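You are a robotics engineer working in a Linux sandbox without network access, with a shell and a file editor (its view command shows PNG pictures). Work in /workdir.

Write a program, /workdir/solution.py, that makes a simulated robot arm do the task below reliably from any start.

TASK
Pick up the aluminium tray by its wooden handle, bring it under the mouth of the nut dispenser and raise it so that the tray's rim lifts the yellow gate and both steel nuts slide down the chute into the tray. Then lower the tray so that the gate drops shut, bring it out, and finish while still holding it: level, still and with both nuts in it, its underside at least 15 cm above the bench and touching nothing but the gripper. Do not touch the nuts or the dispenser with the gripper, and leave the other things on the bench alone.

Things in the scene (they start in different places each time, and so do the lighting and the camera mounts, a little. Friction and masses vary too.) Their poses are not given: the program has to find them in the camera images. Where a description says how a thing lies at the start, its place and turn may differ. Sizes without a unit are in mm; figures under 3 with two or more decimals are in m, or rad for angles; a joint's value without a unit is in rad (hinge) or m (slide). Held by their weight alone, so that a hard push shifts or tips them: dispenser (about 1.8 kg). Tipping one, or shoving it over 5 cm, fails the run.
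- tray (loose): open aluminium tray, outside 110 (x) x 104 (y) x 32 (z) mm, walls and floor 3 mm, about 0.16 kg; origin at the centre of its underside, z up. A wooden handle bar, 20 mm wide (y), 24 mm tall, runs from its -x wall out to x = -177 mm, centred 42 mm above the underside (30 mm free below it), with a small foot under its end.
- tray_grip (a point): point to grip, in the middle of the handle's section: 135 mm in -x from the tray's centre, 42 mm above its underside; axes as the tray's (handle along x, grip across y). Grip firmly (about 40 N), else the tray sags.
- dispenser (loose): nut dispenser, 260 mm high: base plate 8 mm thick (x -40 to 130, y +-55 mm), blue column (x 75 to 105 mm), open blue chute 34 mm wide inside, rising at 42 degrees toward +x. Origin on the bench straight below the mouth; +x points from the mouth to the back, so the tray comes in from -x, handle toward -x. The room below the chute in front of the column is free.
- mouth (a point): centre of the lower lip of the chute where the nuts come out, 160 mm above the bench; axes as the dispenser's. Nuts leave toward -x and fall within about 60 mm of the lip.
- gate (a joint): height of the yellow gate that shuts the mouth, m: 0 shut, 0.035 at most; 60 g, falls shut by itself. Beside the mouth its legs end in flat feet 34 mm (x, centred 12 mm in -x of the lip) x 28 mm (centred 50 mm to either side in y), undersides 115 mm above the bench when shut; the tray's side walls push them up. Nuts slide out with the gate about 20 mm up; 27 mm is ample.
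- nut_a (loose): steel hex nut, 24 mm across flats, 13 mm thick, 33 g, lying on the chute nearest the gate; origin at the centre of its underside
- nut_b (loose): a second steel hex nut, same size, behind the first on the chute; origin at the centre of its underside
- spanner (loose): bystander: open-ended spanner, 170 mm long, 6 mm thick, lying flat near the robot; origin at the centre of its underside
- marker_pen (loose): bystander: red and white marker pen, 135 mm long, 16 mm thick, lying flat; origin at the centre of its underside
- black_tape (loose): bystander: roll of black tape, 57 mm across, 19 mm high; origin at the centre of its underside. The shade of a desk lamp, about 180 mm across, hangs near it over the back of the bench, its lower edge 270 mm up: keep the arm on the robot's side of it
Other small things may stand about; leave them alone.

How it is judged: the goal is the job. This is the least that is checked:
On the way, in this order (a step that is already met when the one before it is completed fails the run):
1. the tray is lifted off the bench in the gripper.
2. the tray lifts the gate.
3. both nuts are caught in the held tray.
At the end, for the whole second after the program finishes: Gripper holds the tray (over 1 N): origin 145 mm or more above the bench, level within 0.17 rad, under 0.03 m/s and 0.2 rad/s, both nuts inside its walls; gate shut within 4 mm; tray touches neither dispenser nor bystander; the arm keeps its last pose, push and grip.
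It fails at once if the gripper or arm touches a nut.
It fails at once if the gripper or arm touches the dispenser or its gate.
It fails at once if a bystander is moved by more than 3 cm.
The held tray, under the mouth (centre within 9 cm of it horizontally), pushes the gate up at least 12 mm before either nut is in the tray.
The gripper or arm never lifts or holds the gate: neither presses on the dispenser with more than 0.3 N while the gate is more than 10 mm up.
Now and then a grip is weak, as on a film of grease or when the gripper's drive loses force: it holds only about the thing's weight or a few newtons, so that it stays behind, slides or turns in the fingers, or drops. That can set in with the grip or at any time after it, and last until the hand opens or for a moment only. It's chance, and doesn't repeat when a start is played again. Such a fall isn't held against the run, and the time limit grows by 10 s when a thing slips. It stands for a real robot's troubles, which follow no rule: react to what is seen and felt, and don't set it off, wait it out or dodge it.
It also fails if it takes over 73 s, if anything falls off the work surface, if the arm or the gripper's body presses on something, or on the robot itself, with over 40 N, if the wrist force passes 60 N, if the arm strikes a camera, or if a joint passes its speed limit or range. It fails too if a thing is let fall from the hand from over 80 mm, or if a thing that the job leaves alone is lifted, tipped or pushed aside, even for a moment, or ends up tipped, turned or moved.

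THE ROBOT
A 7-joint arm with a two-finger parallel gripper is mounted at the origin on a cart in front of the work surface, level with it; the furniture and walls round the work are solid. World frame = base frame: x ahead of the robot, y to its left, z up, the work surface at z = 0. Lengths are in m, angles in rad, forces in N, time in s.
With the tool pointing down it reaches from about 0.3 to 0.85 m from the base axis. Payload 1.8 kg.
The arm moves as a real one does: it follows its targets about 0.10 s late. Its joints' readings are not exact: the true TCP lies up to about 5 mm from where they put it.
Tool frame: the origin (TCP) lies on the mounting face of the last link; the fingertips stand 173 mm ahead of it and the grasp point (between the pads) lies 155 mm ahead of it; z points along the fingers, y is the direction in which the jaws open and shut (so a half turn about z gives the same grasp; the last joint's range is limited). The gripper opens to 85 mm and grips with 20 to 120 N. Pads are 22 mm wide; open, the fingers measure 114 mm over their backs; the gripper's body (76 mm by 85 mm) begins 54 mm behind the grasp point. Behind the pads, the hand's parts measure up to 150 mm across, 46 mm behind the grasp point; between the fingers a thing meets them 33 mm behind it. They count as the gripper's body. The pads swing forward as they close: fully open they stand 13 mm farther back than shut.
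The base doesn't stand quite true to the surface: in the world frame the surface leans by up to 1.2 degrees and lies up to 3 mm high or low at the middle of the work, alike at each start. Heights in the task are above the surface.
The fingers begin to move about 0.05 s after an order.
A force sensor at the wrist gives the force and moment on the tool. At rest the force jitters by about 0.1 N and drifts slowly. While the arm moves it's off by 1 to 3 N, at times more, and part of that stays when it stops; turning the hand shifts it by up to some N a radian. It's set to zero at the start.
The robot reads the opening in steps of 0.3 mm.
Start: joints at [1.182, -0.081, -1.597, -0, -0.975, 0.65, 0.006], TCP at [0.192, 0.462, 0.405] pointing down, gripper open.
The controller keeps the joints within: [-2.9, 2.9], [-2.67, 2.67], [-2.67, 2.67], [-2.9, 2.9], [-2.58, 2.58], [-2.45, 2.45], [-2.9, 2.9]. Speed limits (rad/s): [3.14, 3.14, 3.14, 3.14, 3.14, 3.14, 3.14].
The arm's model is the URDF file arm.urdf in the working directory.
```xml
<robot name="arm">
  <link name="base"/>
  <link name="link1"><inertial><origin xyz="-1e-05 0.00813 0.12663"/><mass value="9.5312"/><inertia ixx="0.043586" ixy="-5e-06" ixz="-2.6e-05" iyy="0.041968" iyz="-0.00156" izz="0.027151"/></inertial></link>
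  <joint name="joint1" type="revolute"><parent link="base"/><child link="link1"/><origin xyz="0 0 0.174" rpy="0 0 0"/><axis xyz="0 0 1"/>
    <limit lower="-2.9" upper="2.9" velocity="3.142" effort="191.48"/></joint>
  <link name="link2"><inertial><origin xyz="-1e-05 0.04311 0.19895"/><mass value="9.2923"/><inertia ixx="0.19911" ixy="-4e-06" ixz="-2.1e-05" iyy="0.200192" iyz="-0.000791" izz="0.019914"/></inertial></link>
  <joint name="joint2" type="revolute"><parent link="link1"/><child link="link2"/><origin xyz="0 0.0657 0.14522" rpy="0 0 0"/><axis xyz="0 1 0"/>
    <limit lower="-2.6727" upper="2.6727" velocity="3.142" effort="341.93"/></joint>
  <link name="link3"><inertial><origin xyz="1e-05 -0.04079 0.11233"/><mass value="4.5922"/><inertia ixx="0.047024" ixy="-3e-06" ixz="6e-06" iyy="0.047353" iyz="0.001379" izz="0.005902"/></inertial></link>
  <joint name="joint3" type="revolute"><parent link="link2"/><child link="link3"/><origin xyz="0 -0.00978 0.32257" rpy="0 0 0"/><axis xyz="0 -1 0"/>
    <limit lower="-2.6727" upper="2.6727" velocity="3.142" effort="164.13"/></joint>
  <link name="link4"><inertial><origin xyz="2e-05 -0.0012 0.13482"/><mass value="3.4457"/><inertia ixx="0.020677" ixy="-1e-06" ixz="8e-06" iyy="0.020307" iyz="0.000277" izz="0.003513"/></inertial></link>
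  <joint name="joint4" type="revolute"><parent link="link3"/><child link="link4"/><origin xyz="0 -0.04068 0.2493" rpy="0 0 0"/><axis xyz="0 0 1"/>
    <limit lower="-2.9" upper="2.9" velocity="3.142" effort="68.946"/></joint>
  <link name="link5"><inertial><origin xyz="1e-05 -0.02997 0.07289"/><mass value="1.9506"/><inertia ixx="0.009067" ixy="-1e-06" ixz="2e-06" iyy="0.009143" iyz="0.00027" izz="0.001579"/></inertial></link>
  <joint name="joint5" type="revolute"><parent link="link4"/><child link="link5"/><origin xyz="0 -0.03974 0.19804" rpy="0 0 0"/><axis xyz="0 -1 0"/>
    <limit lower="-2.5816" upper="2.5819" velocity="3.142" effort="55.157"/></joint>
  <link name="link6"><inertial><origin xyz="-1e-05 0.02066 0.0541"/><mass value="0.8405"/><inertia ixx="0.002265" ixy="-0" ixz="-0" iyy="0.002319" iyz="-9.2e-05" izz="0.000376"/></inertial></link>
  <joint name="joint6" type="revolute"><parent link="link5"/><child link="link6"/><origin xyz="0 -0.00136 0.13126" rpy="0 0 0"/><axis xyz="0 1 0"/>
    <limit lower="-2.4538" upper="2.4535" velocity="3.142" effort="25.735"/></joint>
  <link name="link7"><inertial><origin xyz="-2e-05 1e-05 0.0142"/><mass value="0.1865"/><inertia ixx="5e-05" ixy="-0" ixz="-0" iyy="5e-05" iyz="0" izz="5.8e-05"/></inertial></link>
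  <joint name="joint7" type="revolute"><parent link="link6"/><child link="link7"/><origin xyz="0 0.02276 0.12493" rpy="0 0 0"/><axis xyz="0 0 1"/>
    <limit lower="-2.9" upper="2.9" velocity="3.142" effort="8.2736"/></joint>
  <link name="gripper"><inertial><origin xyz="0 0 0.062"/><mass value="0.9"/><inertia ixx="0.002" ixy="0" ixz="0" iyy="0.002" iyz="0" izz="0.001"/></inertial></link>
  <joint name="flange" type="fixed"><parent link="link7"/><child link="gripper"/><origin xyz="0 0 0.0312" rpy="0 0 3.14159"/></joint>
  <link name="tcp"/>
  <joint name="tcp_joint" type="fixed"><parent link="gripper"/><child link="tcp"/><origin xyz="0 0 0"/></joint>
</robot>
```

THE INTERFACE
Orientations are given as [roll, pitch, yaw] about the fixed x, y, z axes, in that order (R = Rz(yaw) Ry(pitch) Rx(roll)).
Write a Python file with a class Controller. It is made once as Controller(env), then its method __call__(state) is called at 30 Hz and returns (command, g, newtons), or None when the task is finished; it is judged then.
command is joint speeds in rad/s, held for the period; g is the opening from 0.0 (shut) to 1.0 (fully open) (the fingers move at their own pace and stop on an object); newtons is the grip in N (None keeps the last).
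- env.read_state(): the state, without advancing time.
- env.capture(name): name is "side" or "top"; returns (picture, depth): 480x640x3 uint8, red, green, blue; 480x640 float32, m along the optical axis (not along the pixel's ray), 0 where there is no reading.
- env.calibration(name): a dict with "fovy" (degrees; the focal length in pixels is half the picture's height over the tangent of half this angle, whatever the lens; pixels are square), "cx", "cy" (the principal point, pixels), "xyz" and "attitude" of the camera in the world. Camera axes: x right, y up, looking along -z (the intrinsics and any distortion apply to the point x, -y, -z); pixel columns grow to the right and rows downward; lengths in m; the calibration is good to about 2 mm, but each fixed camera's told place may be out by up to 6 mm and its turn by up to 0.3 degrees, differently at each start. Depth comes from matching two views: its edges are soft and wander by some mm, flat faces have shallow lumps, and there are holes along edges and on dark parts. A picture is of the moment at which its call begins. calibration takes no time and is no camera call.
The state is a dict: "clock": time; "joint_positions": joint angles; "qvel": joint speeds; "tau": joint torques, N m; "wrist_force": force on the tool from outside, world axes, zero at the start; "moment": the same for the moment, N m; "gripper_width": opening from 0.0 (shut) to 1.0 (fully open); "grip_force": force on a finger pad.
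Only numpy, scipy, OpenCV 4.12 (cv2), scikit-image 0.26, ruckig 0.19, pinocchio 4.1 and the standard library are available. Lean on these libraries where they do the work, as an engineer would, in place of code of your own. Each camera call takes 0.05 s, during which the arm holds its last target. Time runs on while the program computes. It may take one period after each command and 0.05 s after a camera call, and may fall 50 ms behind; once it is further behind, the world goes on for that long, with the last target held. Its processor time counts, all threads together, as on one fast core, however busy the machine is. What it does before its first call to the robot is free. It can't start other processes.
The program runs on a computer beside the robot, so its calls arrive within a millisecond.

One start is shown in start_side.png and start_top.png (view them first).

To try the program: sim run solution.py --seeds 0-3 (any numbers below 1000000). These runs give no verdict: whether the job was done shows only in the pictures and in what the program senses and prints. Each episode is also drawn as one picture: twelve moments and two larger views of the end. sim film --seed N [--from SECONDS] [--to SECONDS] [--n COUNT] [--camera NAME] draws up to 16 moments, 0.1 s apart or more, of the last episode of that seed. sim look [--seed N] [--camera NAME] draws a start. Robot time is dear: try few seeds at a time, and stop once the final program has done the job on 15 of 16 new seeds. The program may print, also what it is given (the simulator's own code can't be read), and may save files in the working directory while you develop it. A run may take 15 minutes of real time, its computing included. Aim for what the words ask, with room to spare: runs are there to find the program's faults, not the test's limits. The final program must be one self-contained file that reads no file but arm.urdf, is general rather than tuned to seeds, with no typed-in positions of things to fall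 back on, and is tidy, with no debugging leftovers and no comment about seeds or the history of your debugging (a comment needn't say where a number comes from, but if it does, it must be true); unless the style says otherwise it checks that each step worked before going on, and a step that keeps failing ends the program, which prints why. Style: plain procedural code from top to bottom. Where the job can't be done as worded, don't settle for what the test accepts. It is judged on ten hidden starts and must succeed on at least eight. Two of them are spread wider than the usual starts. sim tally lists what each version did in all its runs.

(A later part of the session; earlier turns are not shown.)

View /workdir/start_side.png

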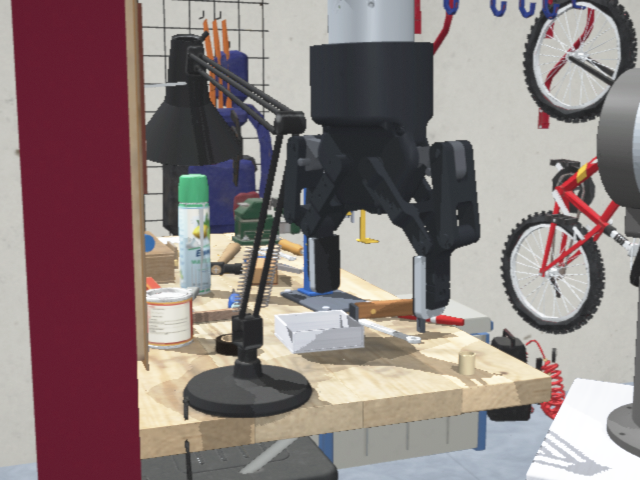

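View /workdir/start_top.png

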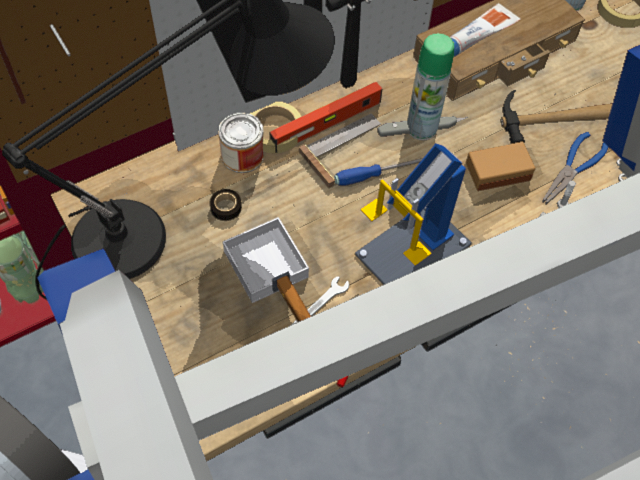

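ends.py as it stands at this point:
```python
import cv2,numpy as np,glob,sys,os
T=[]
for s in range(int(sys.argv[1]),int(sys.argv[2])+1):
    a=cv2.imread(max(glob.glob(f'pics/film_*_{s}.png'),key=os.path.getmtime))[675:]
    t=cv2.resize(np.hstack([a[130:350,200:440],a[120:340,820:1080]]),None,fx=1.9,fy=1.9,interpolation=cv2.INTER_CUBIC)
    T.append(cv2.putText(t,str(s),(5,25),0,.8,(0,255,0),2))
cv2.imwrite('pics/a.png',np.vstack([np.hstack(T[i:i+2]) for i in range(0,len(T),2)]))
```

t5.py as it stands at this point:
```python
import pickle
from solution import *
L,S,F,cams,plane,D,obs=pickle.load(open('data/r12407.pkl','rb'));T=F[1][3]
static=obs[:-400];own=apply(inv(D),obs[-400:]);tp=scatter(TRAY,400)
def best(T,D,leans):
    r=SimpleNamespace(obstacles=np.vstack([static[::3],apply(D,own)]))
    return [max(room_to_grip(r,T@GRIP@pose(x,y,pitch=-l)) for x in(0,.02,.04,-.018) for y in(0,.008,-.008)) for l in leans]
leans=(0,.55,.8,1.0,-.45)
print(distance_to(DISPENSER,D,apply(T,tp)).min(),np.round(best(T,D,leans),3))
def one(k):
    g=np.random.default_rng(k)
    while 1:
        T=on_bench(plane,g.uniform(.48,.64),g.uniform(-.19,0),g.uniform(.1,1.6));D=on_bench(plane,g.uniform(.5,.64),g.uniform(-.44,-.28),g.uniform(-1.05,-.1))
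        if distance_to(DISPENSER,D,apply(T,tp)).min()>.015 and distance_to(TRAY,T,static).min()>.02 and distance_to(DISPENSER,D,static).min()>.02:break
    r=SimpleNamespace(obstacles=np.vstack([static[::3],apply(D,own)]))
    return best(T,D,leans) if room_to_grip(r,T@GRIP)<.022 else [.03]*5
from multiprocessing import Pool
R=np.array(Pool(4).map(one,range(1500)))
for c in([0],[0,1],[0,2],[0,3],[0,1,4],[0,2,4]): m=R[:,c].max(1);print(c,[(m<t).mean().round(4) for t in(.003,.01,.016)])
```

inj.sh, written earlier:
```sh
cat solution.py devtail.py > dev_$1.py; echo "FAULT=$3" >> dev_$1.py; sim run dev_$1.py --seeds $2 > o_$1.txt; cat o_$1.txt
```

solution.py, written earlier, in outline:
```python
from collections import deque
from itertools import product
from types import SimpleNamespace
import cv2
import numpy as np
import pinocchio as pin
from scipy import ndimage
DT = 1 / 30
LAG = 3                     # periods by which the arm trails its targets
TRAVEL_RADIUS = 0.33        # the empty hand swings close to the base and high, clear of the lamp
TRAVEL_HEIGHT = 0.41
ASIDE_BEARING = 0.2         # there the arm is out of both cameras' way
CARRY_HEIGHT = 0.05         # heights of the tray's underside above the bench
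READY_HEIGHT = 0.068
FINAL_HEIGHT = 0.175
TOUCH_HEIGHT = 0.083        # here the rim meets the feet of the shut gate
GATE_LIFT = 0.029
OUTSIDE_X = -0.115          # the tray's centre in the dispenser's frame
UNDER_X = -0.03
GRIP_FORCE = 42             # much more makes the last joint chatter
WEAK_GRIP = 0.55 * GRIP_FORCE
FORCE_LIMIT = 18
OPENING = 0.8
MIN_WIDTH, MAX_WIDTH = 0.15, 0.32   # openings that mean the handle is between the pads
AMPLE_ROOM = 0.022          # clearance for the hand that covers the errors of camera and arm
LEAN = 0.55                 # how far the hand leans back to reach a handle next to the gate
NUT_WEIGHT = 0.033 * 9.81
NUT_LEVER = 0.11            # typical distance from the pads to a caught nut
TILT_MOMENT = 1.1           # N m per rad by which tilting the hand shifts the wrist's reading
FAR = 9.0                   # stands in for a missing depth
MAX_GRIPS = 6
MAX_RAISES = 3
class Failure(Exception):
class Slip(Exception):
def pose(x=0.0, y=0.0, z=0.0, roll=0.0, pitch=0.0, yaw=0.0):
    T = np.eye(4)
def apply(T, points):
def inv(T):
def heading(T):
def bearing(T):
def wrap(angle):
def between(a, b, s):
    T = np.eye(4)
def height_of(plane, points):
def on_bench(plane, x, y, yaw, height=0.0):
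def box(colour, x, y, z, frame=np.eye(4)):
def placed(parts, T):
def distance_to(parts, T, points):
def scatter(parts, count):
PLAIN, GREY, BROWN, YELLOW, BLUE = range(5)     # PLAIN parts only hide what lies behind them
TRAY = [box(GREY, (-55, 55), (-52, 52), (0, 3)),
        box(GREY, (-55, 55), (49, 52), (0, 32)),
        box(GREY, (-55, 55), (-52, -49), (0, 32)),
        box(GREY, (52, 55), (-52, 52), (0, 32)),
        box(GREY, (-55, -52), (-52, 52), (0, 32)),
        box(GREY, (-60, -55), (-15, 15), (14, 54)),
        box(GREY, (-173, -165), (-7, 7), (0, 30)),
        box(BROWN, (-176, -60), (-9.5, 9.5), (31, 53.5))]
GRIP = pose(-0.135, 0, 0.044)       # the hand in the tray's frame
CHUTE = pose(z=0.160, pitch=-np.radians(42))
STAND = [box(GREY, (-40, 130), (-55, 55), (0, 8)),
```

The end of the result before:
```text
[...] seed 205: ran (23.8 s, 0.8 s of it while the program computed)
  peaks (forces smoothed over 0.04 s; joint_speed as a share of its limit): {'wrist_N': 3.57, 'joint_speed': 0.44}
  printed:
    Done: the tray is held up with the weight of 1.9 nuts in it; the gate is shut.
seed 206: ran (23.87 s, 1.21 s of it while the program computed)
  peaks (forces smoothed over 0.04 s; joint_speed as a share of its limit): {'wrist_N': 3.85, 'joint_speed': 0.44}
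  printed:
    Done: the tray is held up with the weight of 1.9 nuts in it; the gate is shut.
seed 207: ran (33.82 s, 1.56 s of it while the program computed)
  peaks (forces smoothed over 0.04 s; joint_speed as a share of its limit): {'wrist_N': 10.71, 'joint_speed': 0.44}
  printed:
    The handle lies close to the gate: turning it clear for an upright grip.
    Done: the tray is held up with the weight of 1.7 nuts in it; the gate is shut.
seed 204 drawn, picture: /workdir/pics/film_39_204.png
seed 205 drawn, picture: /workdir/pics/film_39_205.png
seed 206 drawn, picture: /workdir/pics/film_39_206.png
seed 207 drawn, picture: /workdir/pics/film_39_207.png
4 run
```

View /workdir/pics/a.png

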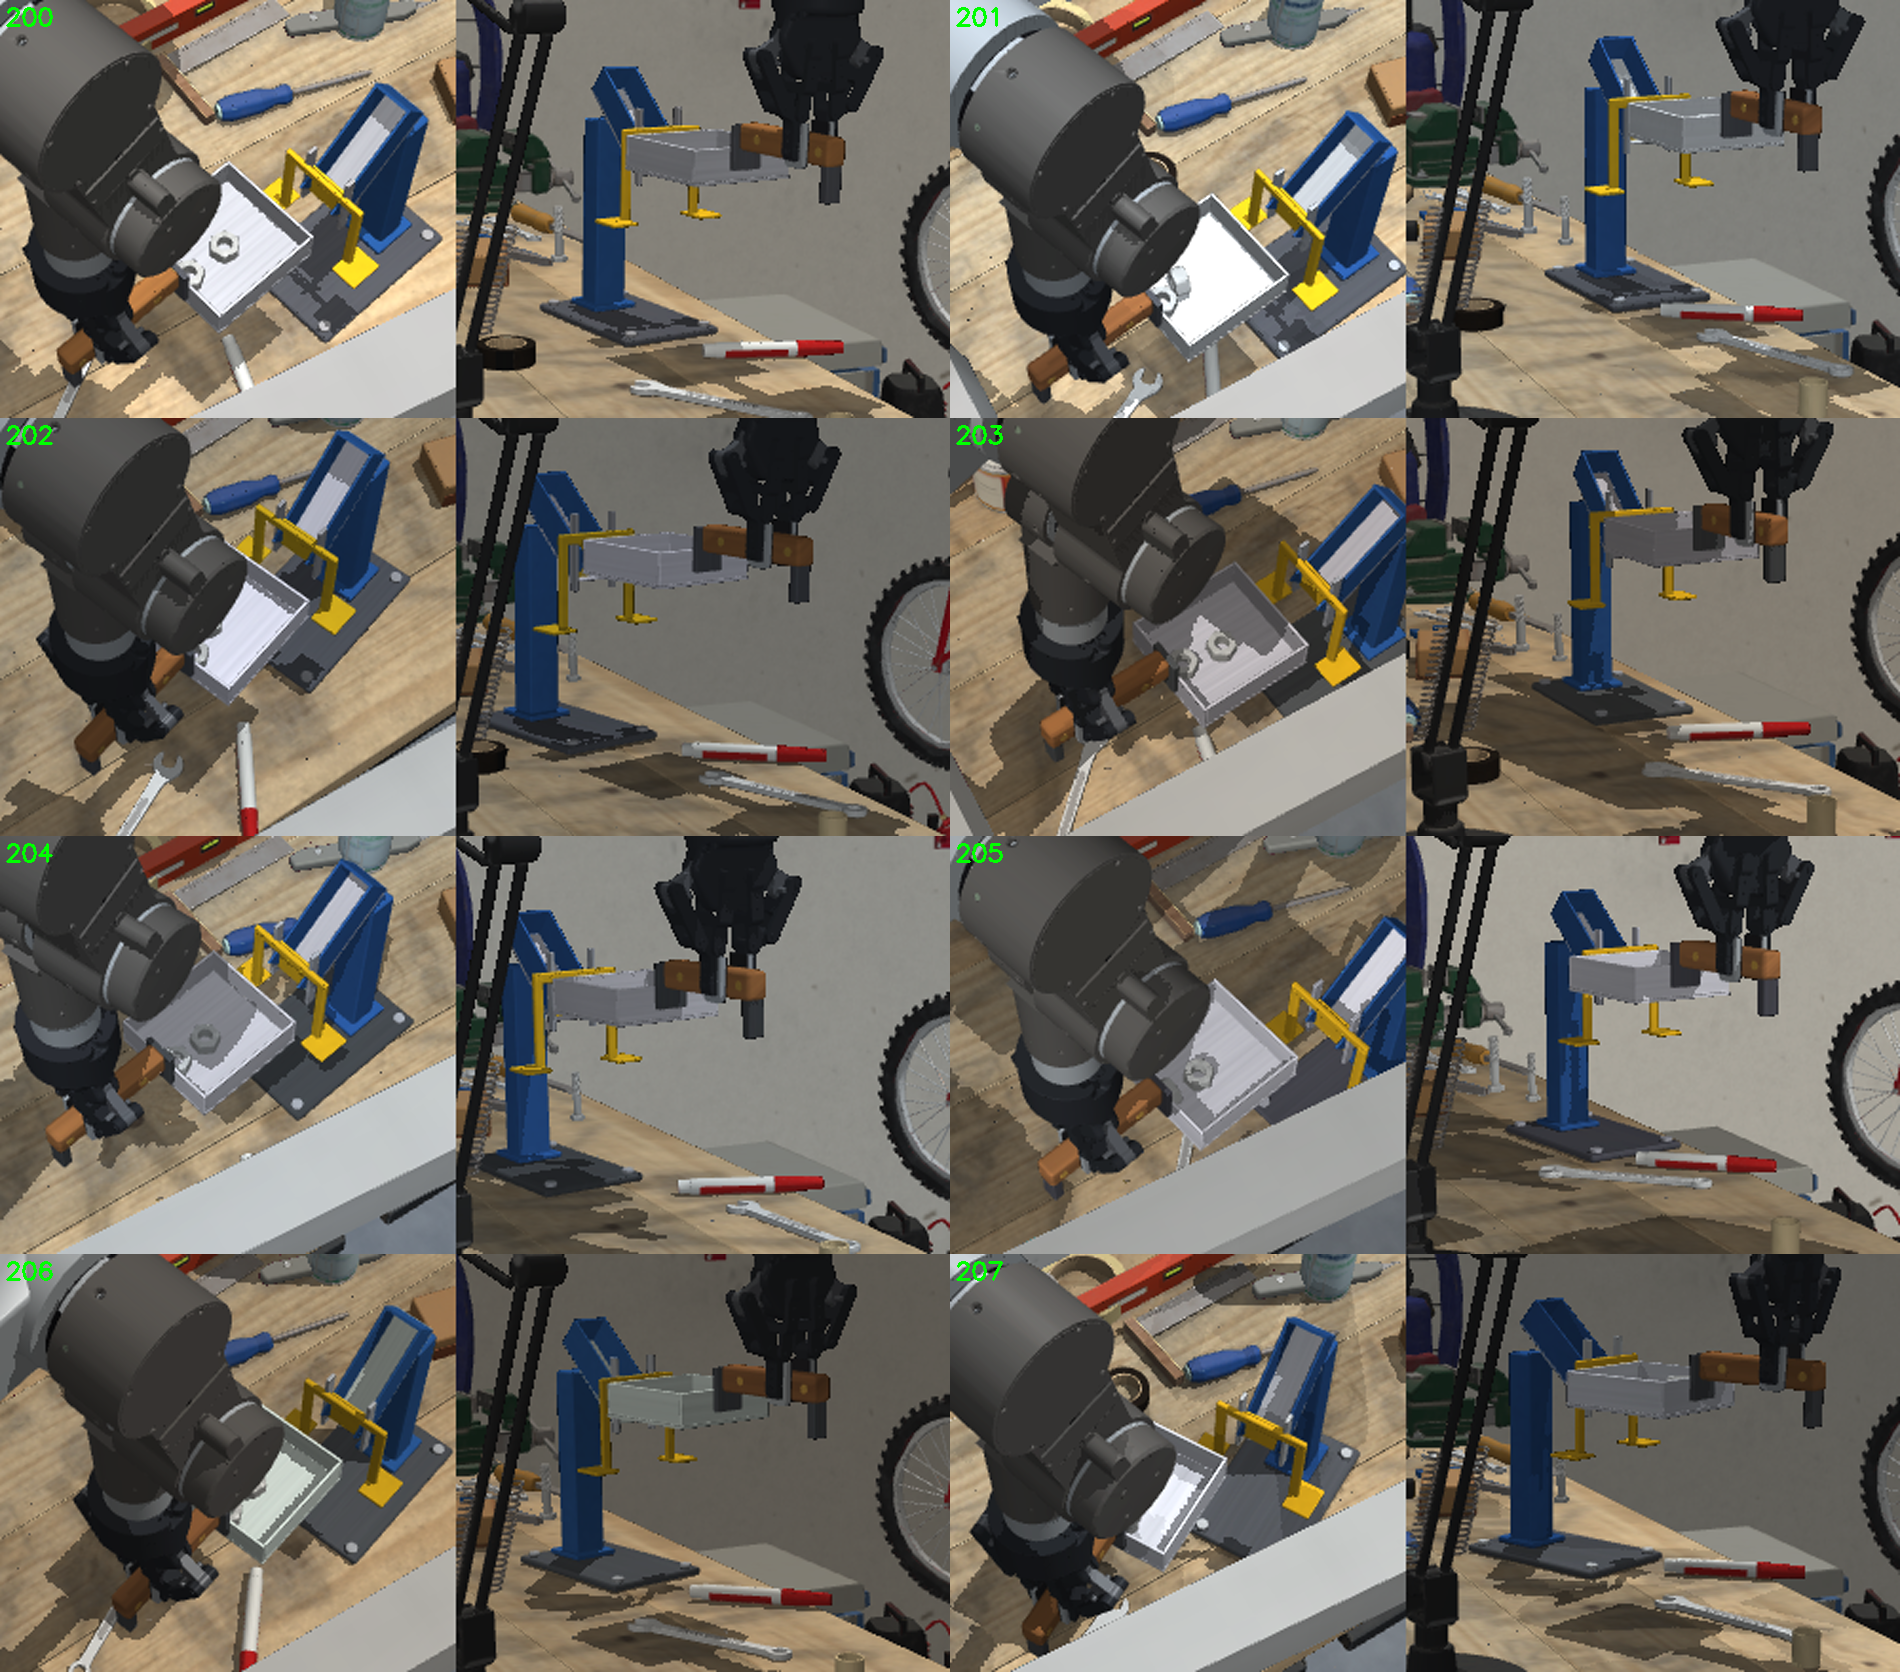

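```bash
cd /workdir; sim film --seed 203 --from 12.0 --to 17 --n 6 --camera side; a=$(ls -t pics | head -1); sim film --seed 207 --from 8.5 --to 19 --n 6 --camera side; b=$(ls -t pics | head -1); python - <<E
import cv2,numpy as np
R=[]
for f in('$a','$b'):
    a=cv2.imread('pics/'+f)
    T=[cv2.resize(a[i//3*300:,i%3*400:][100:260,130:340],None,fx=3,fy=3,interpolation=cv2.INTER_CUBIC) for i in range(6)]
    R+=[np.hstack(T[:3]),np.hstack(T[3:])]
cv2.imwrite('pics/c.png',np.vstack(R))
E
sim run solution.py --seeds 208-211; sim run solution.py --seeds 212-215; python ends.py 208 215
```

View /workdir/pics/c.png

View /workdir/pics/a.png

```text
picture: /workdir/pics/part_7_203.png
picture: /workdir/pics/part_8_207.png
seed 208: ran (3.92 s, 0.72 s of it while the program computed)
  peaks (forces smoothed over 0.04 s; joint_speed as a share of its limit): {'wrist_N': 0.99, 'joint_speed': 0.2}
  printed:
    Stopped: there is no room for the hand at the handle.
seed 209: ran (24.9 s, 1.2 s of it while the program computed)
  peaks (forces smoothed over 0.04 s; joint_speed as a share of its limit): {'wrist_N': 3.81, 'joint_speed': 0.44}
  printed:
    Done: the tray is held up with the weight of 2.0 nuts in it; the gate is shut.
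seed 210: ran (24.12 s, 1.19 s of it while the program computed)
  peaks (forces smoothed over 0.04 s; joint_speed as a share of its limit): {'wrist_N': 3.29, 'joint_speed': 0.43}
  printed:
    Done: the tray is held up with the weight of 2.2 nuts in it; the gate is shut.
seed 211: ran (23.11 s, 0.81 s of it while the program computed)
  peaks (forces smoothed over 0.04 s; joint_speed as a share of its limit): {'wrist_N': 3.99, 'joint_speed': 0.44}
  printed:
    Done: the tray is held up with the weight of 2.1 nuts in it; the gate is shut.
seed 208 drawn, picture: /workdir/pics/film_43_208.png
seed 209 drawn, picture: /workdir/pics/film_43_209.png
seed 210 drawn, picture: /workdir/pics/film_43_210.png
seed 211 drawn, picture: /workdir/pics/film_43_211.png
4 run
seed 212: ran (24.25 s, 1.18 s of it while the program computed)
  peaks (forces smoothed over 0.04 s; joint_speed as a share of its limit): {'wrist_N': 3.76, 'joint_speed': 0.43}
  printed:
    Done: the tray is held up with the weight of 2.0 nuts in it; the gate is shut.
seed 213: ran (25.07 s, 0.77 s of it while the program computed)
  peaks (forces smoothed over 0.04 s; joint_speed as a share of its limit): {'wrist_N': 4.31, 'joint_speed': 0.44}
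  printed:
    Done: the tray is held up with the weight of 1.8 nuts in it; the gate is shut.
seed 214: ran (24.57 s, 1.41 s of it while the program computed)
  peaks (forces smoothed over 0.04 s; joint_speed as a share of its limit): {'wrist_N': 4.02, 'joint_speed': 0.43}
  printed:
    Done: the tray is held up with the weight of 2.3 nuts in it; the gate is shut.
seed 215: ran (40.74 s, 1.07 s of it while the program computed)
  peaks (forces smoothed over 0.04 s; joint_speed as a share of its limit): {'wrist_N': 3.85, 'joint_speed': 0.44}
  printed:
    Grip 1 failed at 9.1 s: the grip is weak.
    Lifting the gate again: the gate is not seen to be shut.
    Lifting the gate again: the gate is not seen to be shut.
    Stopped: after lifting the gate 3 times, the gate is not seen to be shut.
seed 212 drawn, picture: /workdir/pics/film_47_212.png
seed 213 drawn, picture: /workdir/pics/film_47_213.png
seed 214 drawn, picture: /workdir/pics/film_47_214.png
seed 215 drawn, picture: /workdir/pics/film_47_215.png
4 run
```

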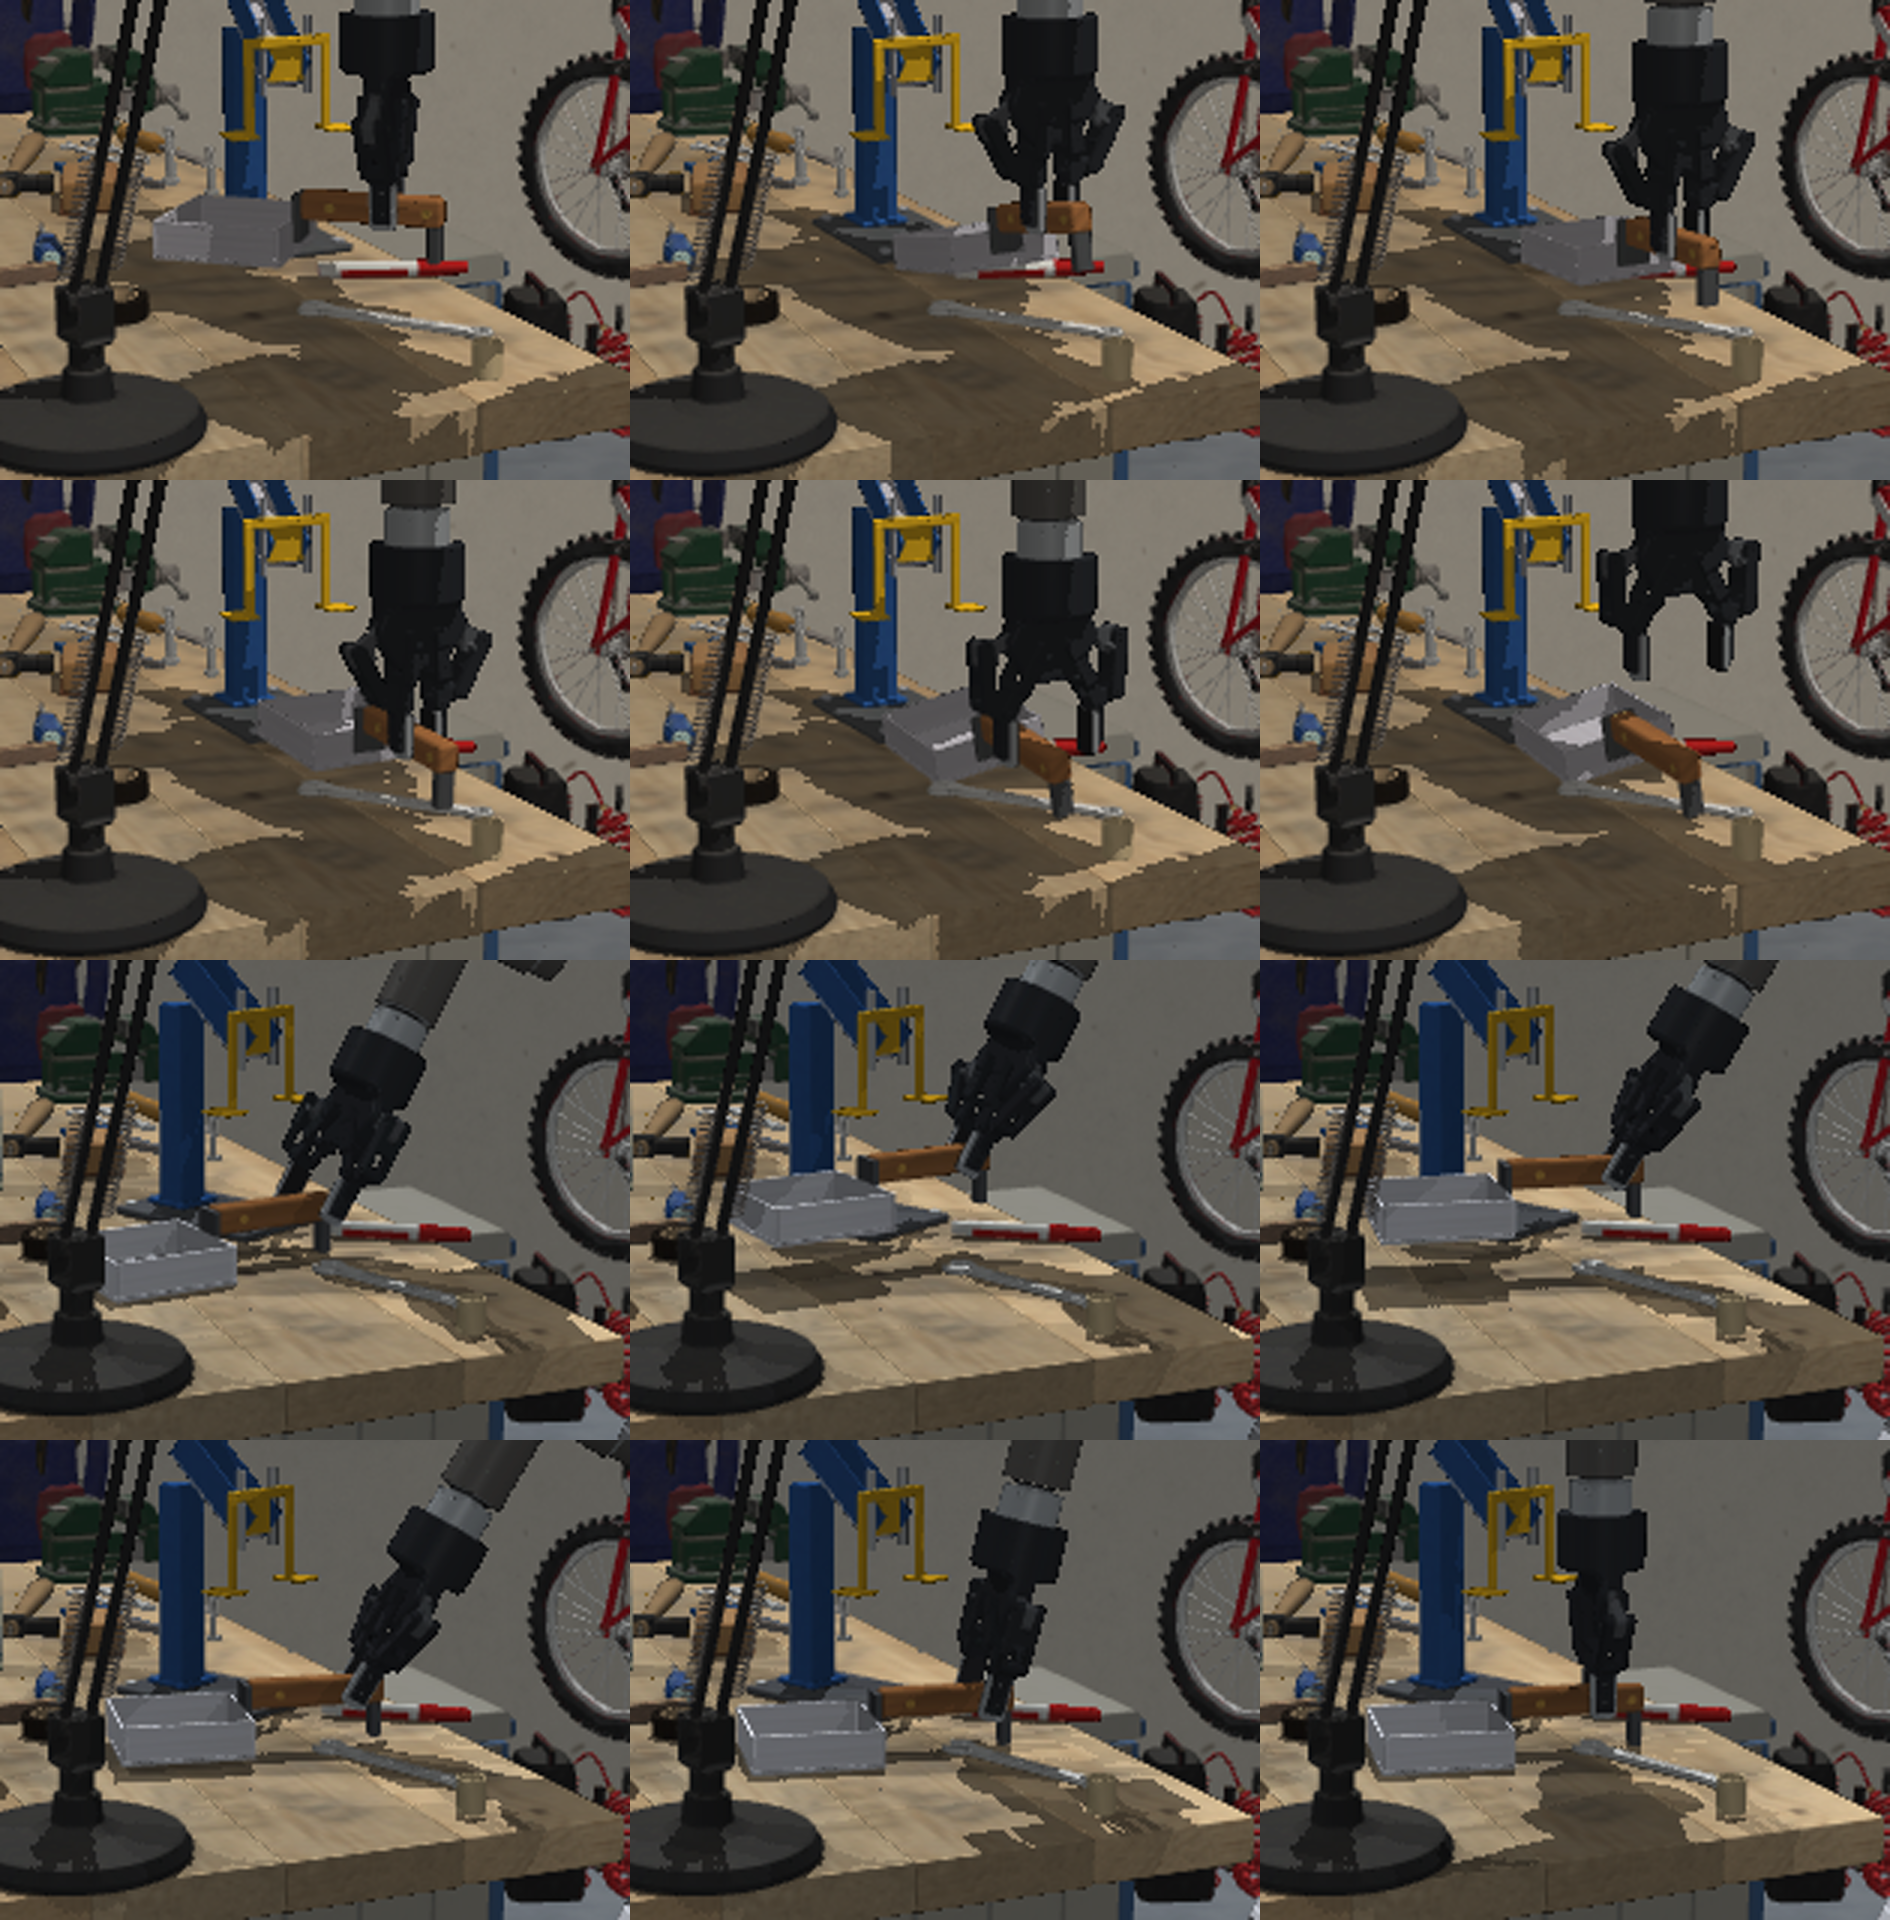

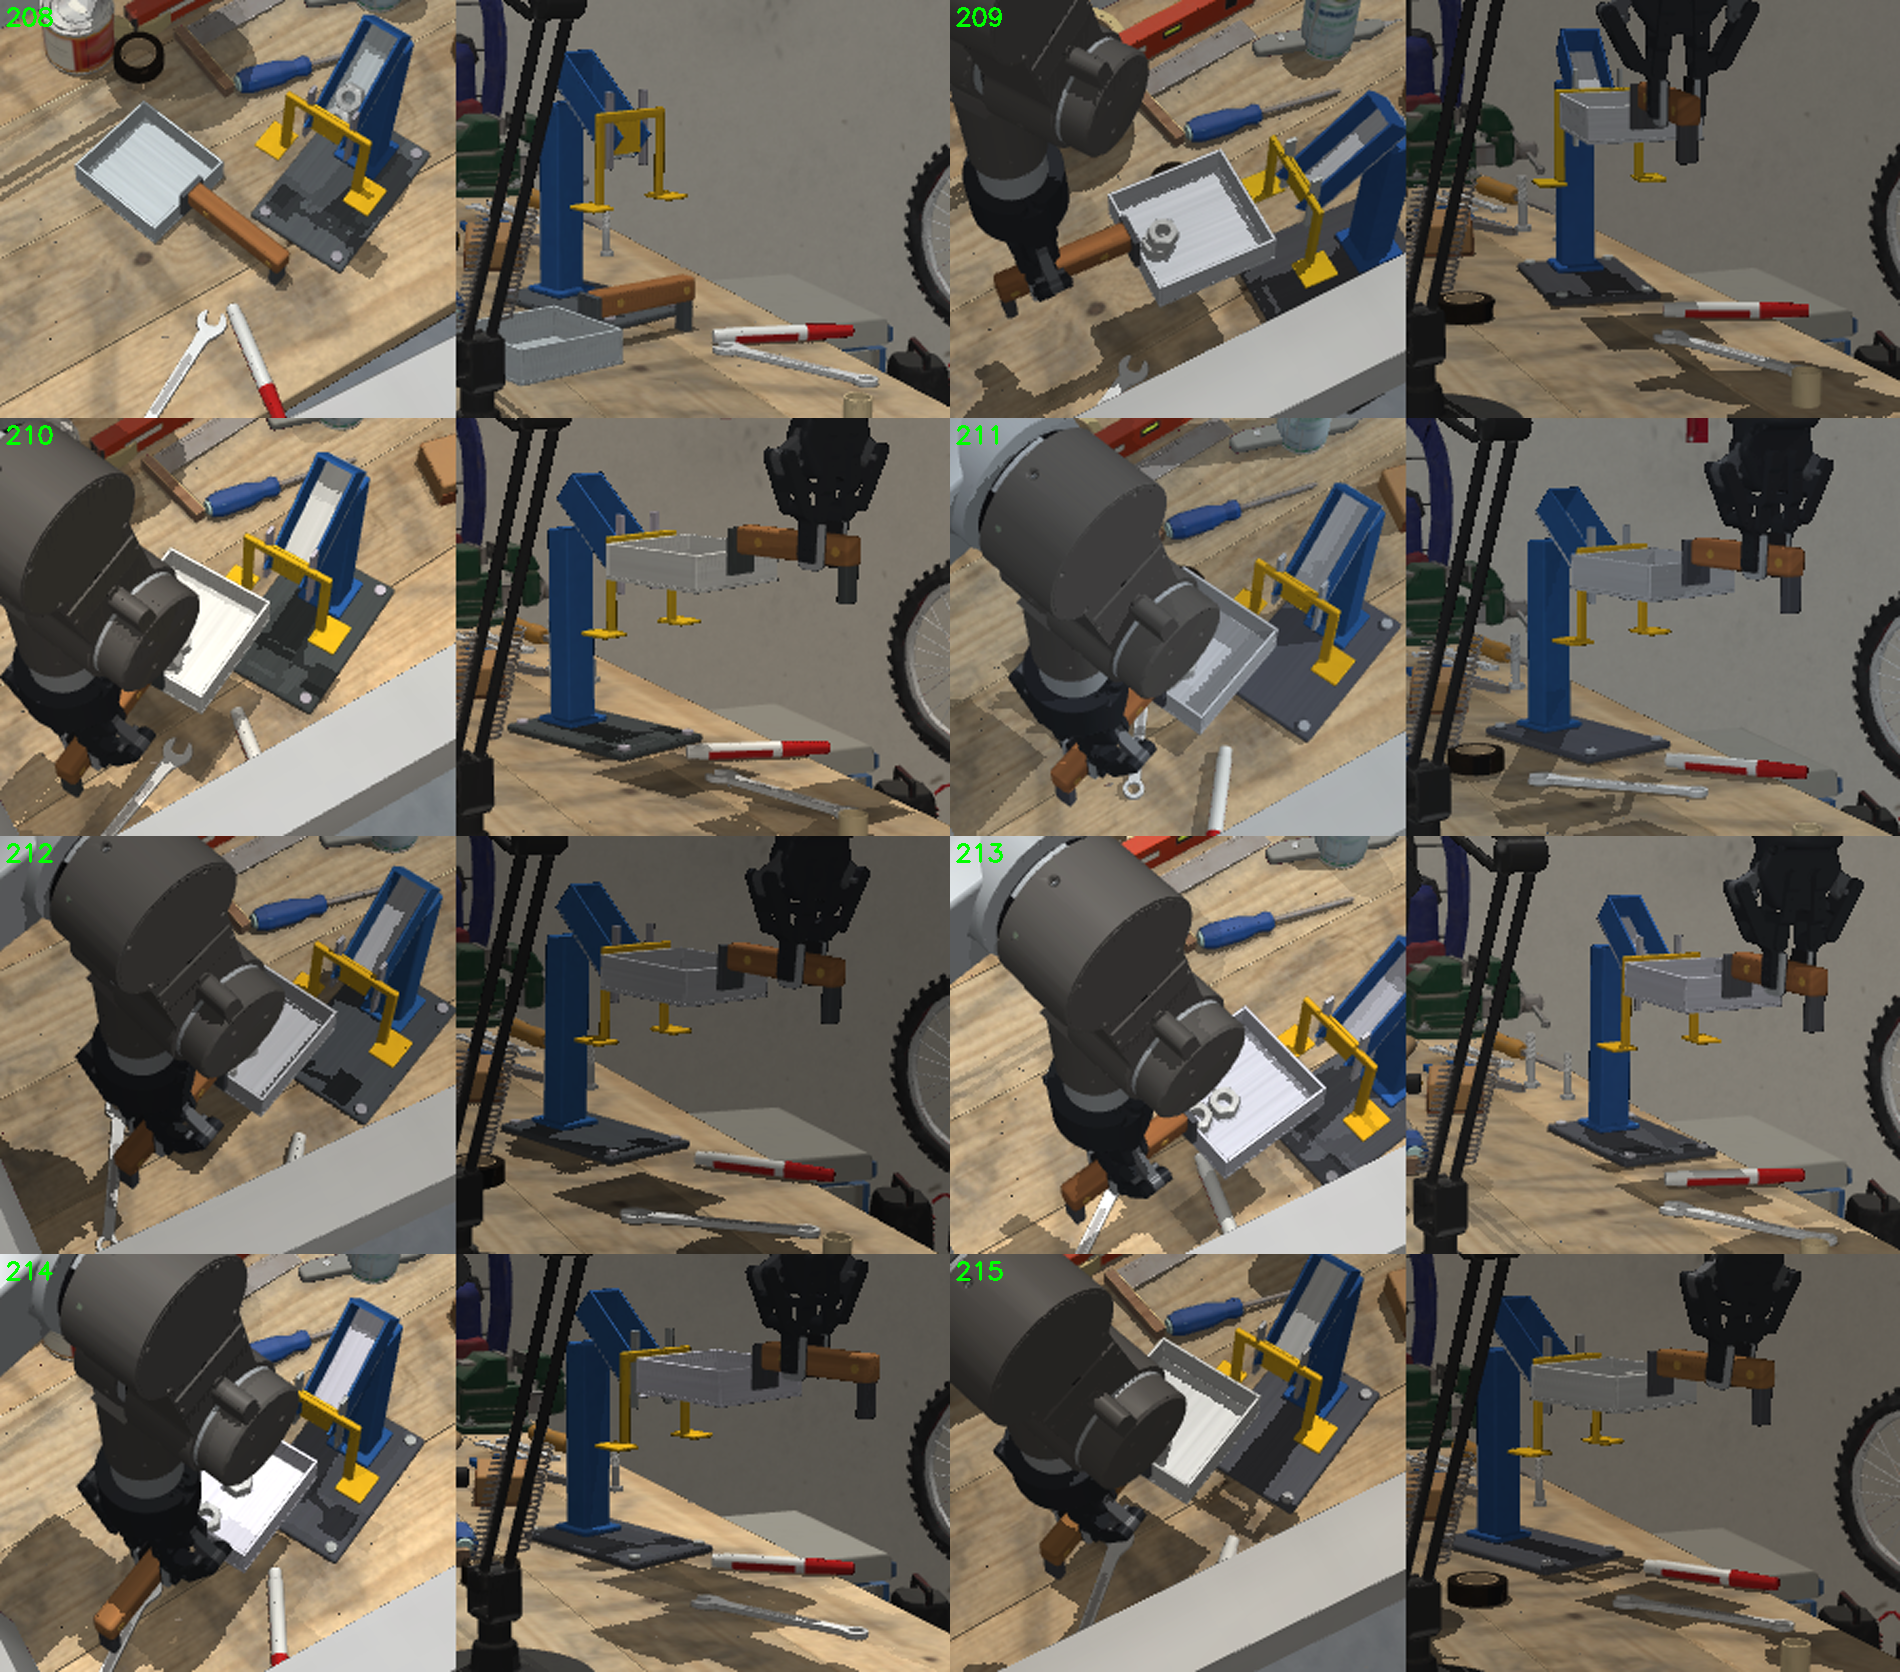

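```bash
cd /workdir; bash inj.sh a 208 None | tail -5; cat solution.py devtail.py > dev.py; echo "MAX_RAISES=1" >> dev.py; sim run dev.py --seeds 215 | tee o_b.txt
n=$(grep -o 'data/r[0-9]*.pkl' o_a.txt); cat > t5.py <<E
import pickle
from solution import *
opts=[(0,0),(.55,0),(0,.3),(0,.4),(0,.5),(.55,.35)]
def best(T,D,static,own):
    r=SimpleNamespace(obstacles=np.vstack([static[::3],apply(D,own)]))
    return [max(room_to_grip(r,T@GRIP@pose(x,s*y,.003*(ro>0),roll=-s*ro,pitch=-l)) for x in(0,.02,.04,-.018) for y in(0,.008) for s in(1,-1)) for l,ro in opts]
tp=scatter(TRAY,400)
for n in('$n','data/r12407.pkl'):
    L,S,F,cams,plane,D,obs=pickle.load(open(n,'rb'));T=F[1][3]
    static=obs[:-400];own=apply(inv(D),obs[-400:])
    print((inv(D)@T@GRIP)[:2,3],heading(inv(D)@T),distance_to(DISPENSER,D,apply(T,tp)).min(),np.round(best(T,D,static,own),3))
def one(k):
    g=np.random.default_rng(k)
    while 1:
        T=on_bench(plane,g.uniform(.48,.64),g.uniform(-.19,0),g.uniform(.1,1.6));D=on_bench(plane,g.uniform(.5,.64),g.uniform(-.44,-.28),g.uniform(-1.05,-.1))
        if distance_to(DISPENSER,D,apply(T,tp)).min()>.008 and distance_to(TRAY,T,static).min()>.02 and distance_to(DISPENSER,D,static).min()>.02:break
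    r=SimpleNamespace(obstacles=np.vstack([static[::3],apply(D,own)]))
    return best(T,D,static,own) if room_to_grip(r,T@GRIP)<.022 else [.03]*len(opts)
from multiprocessing import Pool
R=np.array(Pool(4).map(one,range(1500)))
for c in([0],[0,1],[0,2],[0,3],[0,4],[0,1,3],[0,1,4,5]): m=R[:,c].max(1);print(c,[float((m<t).mean().round(4)) for t in(.003,.01,.016)])
E
OMP_NUM_THREADS=1 python t5.py
```

```text
    Stopped: there is no room for the hand at the handle.
      hf [] [0.008 0.008 0.014 0.005 0.028 0.006 0.003]
    data/r10405.pkl D [ 0.591 -0.35 ] -0.4
seed 208 drawn, picture: /workdir/pics/film_48_208.png
1 run
seed 215: ran (24.2 s, 1.03 s of it while the program computed)
  peaks (forces smoothed over 0.04 s; joint_speed as a share of its limit): {'wrist_N': 4.05, 'joint_speed': 0.44}
  printed:
      0.0 fit_standing [ 0.9  2.5 -4.6] 0.91
      0.0 fit_standing [  7.1  -1.9 -15.3] 0.93
      0.0 fit_lying_tray [ 0.1 -0.8 -1.5 -5.8  6.8 -0.8] 0.93
      2.0 survey [12.2 -0.3  0.2] 0.66
      weigh 3.60 Fz -1.55 My 0.110 shift 0.000
      13.5 measure_grip [-3.2 -1.1 -0.6 16.4] 0.91
      weigh 3.09 Fz -1.50 My 0.087 shift 0.000
      17.0 measure_gate [27.8] 0.23
      weigh 5.10 Fz -2.22 My 0.155 shift 0.000
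      20.4 measure_grip [-0.   0.9 -0.6 29. ] 0.92
      20.4 measure_gate [0.1] 0.50
      22.4 measure_grip [1.2 0.3 1.4 1.2] 0.93
    Done: the tray is held up with the weight of 2.0 nuts in it; the gate is shut.
      hf [0.0, 0.0, 0.0, 0.0, 0.0, 0.0, 0.0, 0.0, 0.0] [0.001 0.001 0.001 0.001 0.002 0.009 0.001]
    data/r12021.pkl D [ 0.593 -0.365] -0.4
seed 215 drawn, picture: /workdir/pics/film_49_215.png
1 run
[-0.07829349  0.02881841] 1.4803818844918675 0.03554807390832507 [-0.002  0.002  0.014  0.016  0.018  0.024]
[-0.07778707  0.08352803] 1.064388495173233 0.048121117759936556 [0.006 0.022 0.018 0.02  0.023 0.025]
[0] [0.0187, 0.0293, 0.038]
[0, 1] [0.0133, 0.0213, 0.0273]
[0, 2] [0.0013, 0.0067, 0.0173]
[0, 3] [0.0, 0.0047, 0.014]
[0, 4] [0.0, 0.0033, 0.012]
[0, 1, 3] [0.0, 0.0033, 0.01]
[0, 1, 4, 5] [0.0, 0.0, 0.0033]
```

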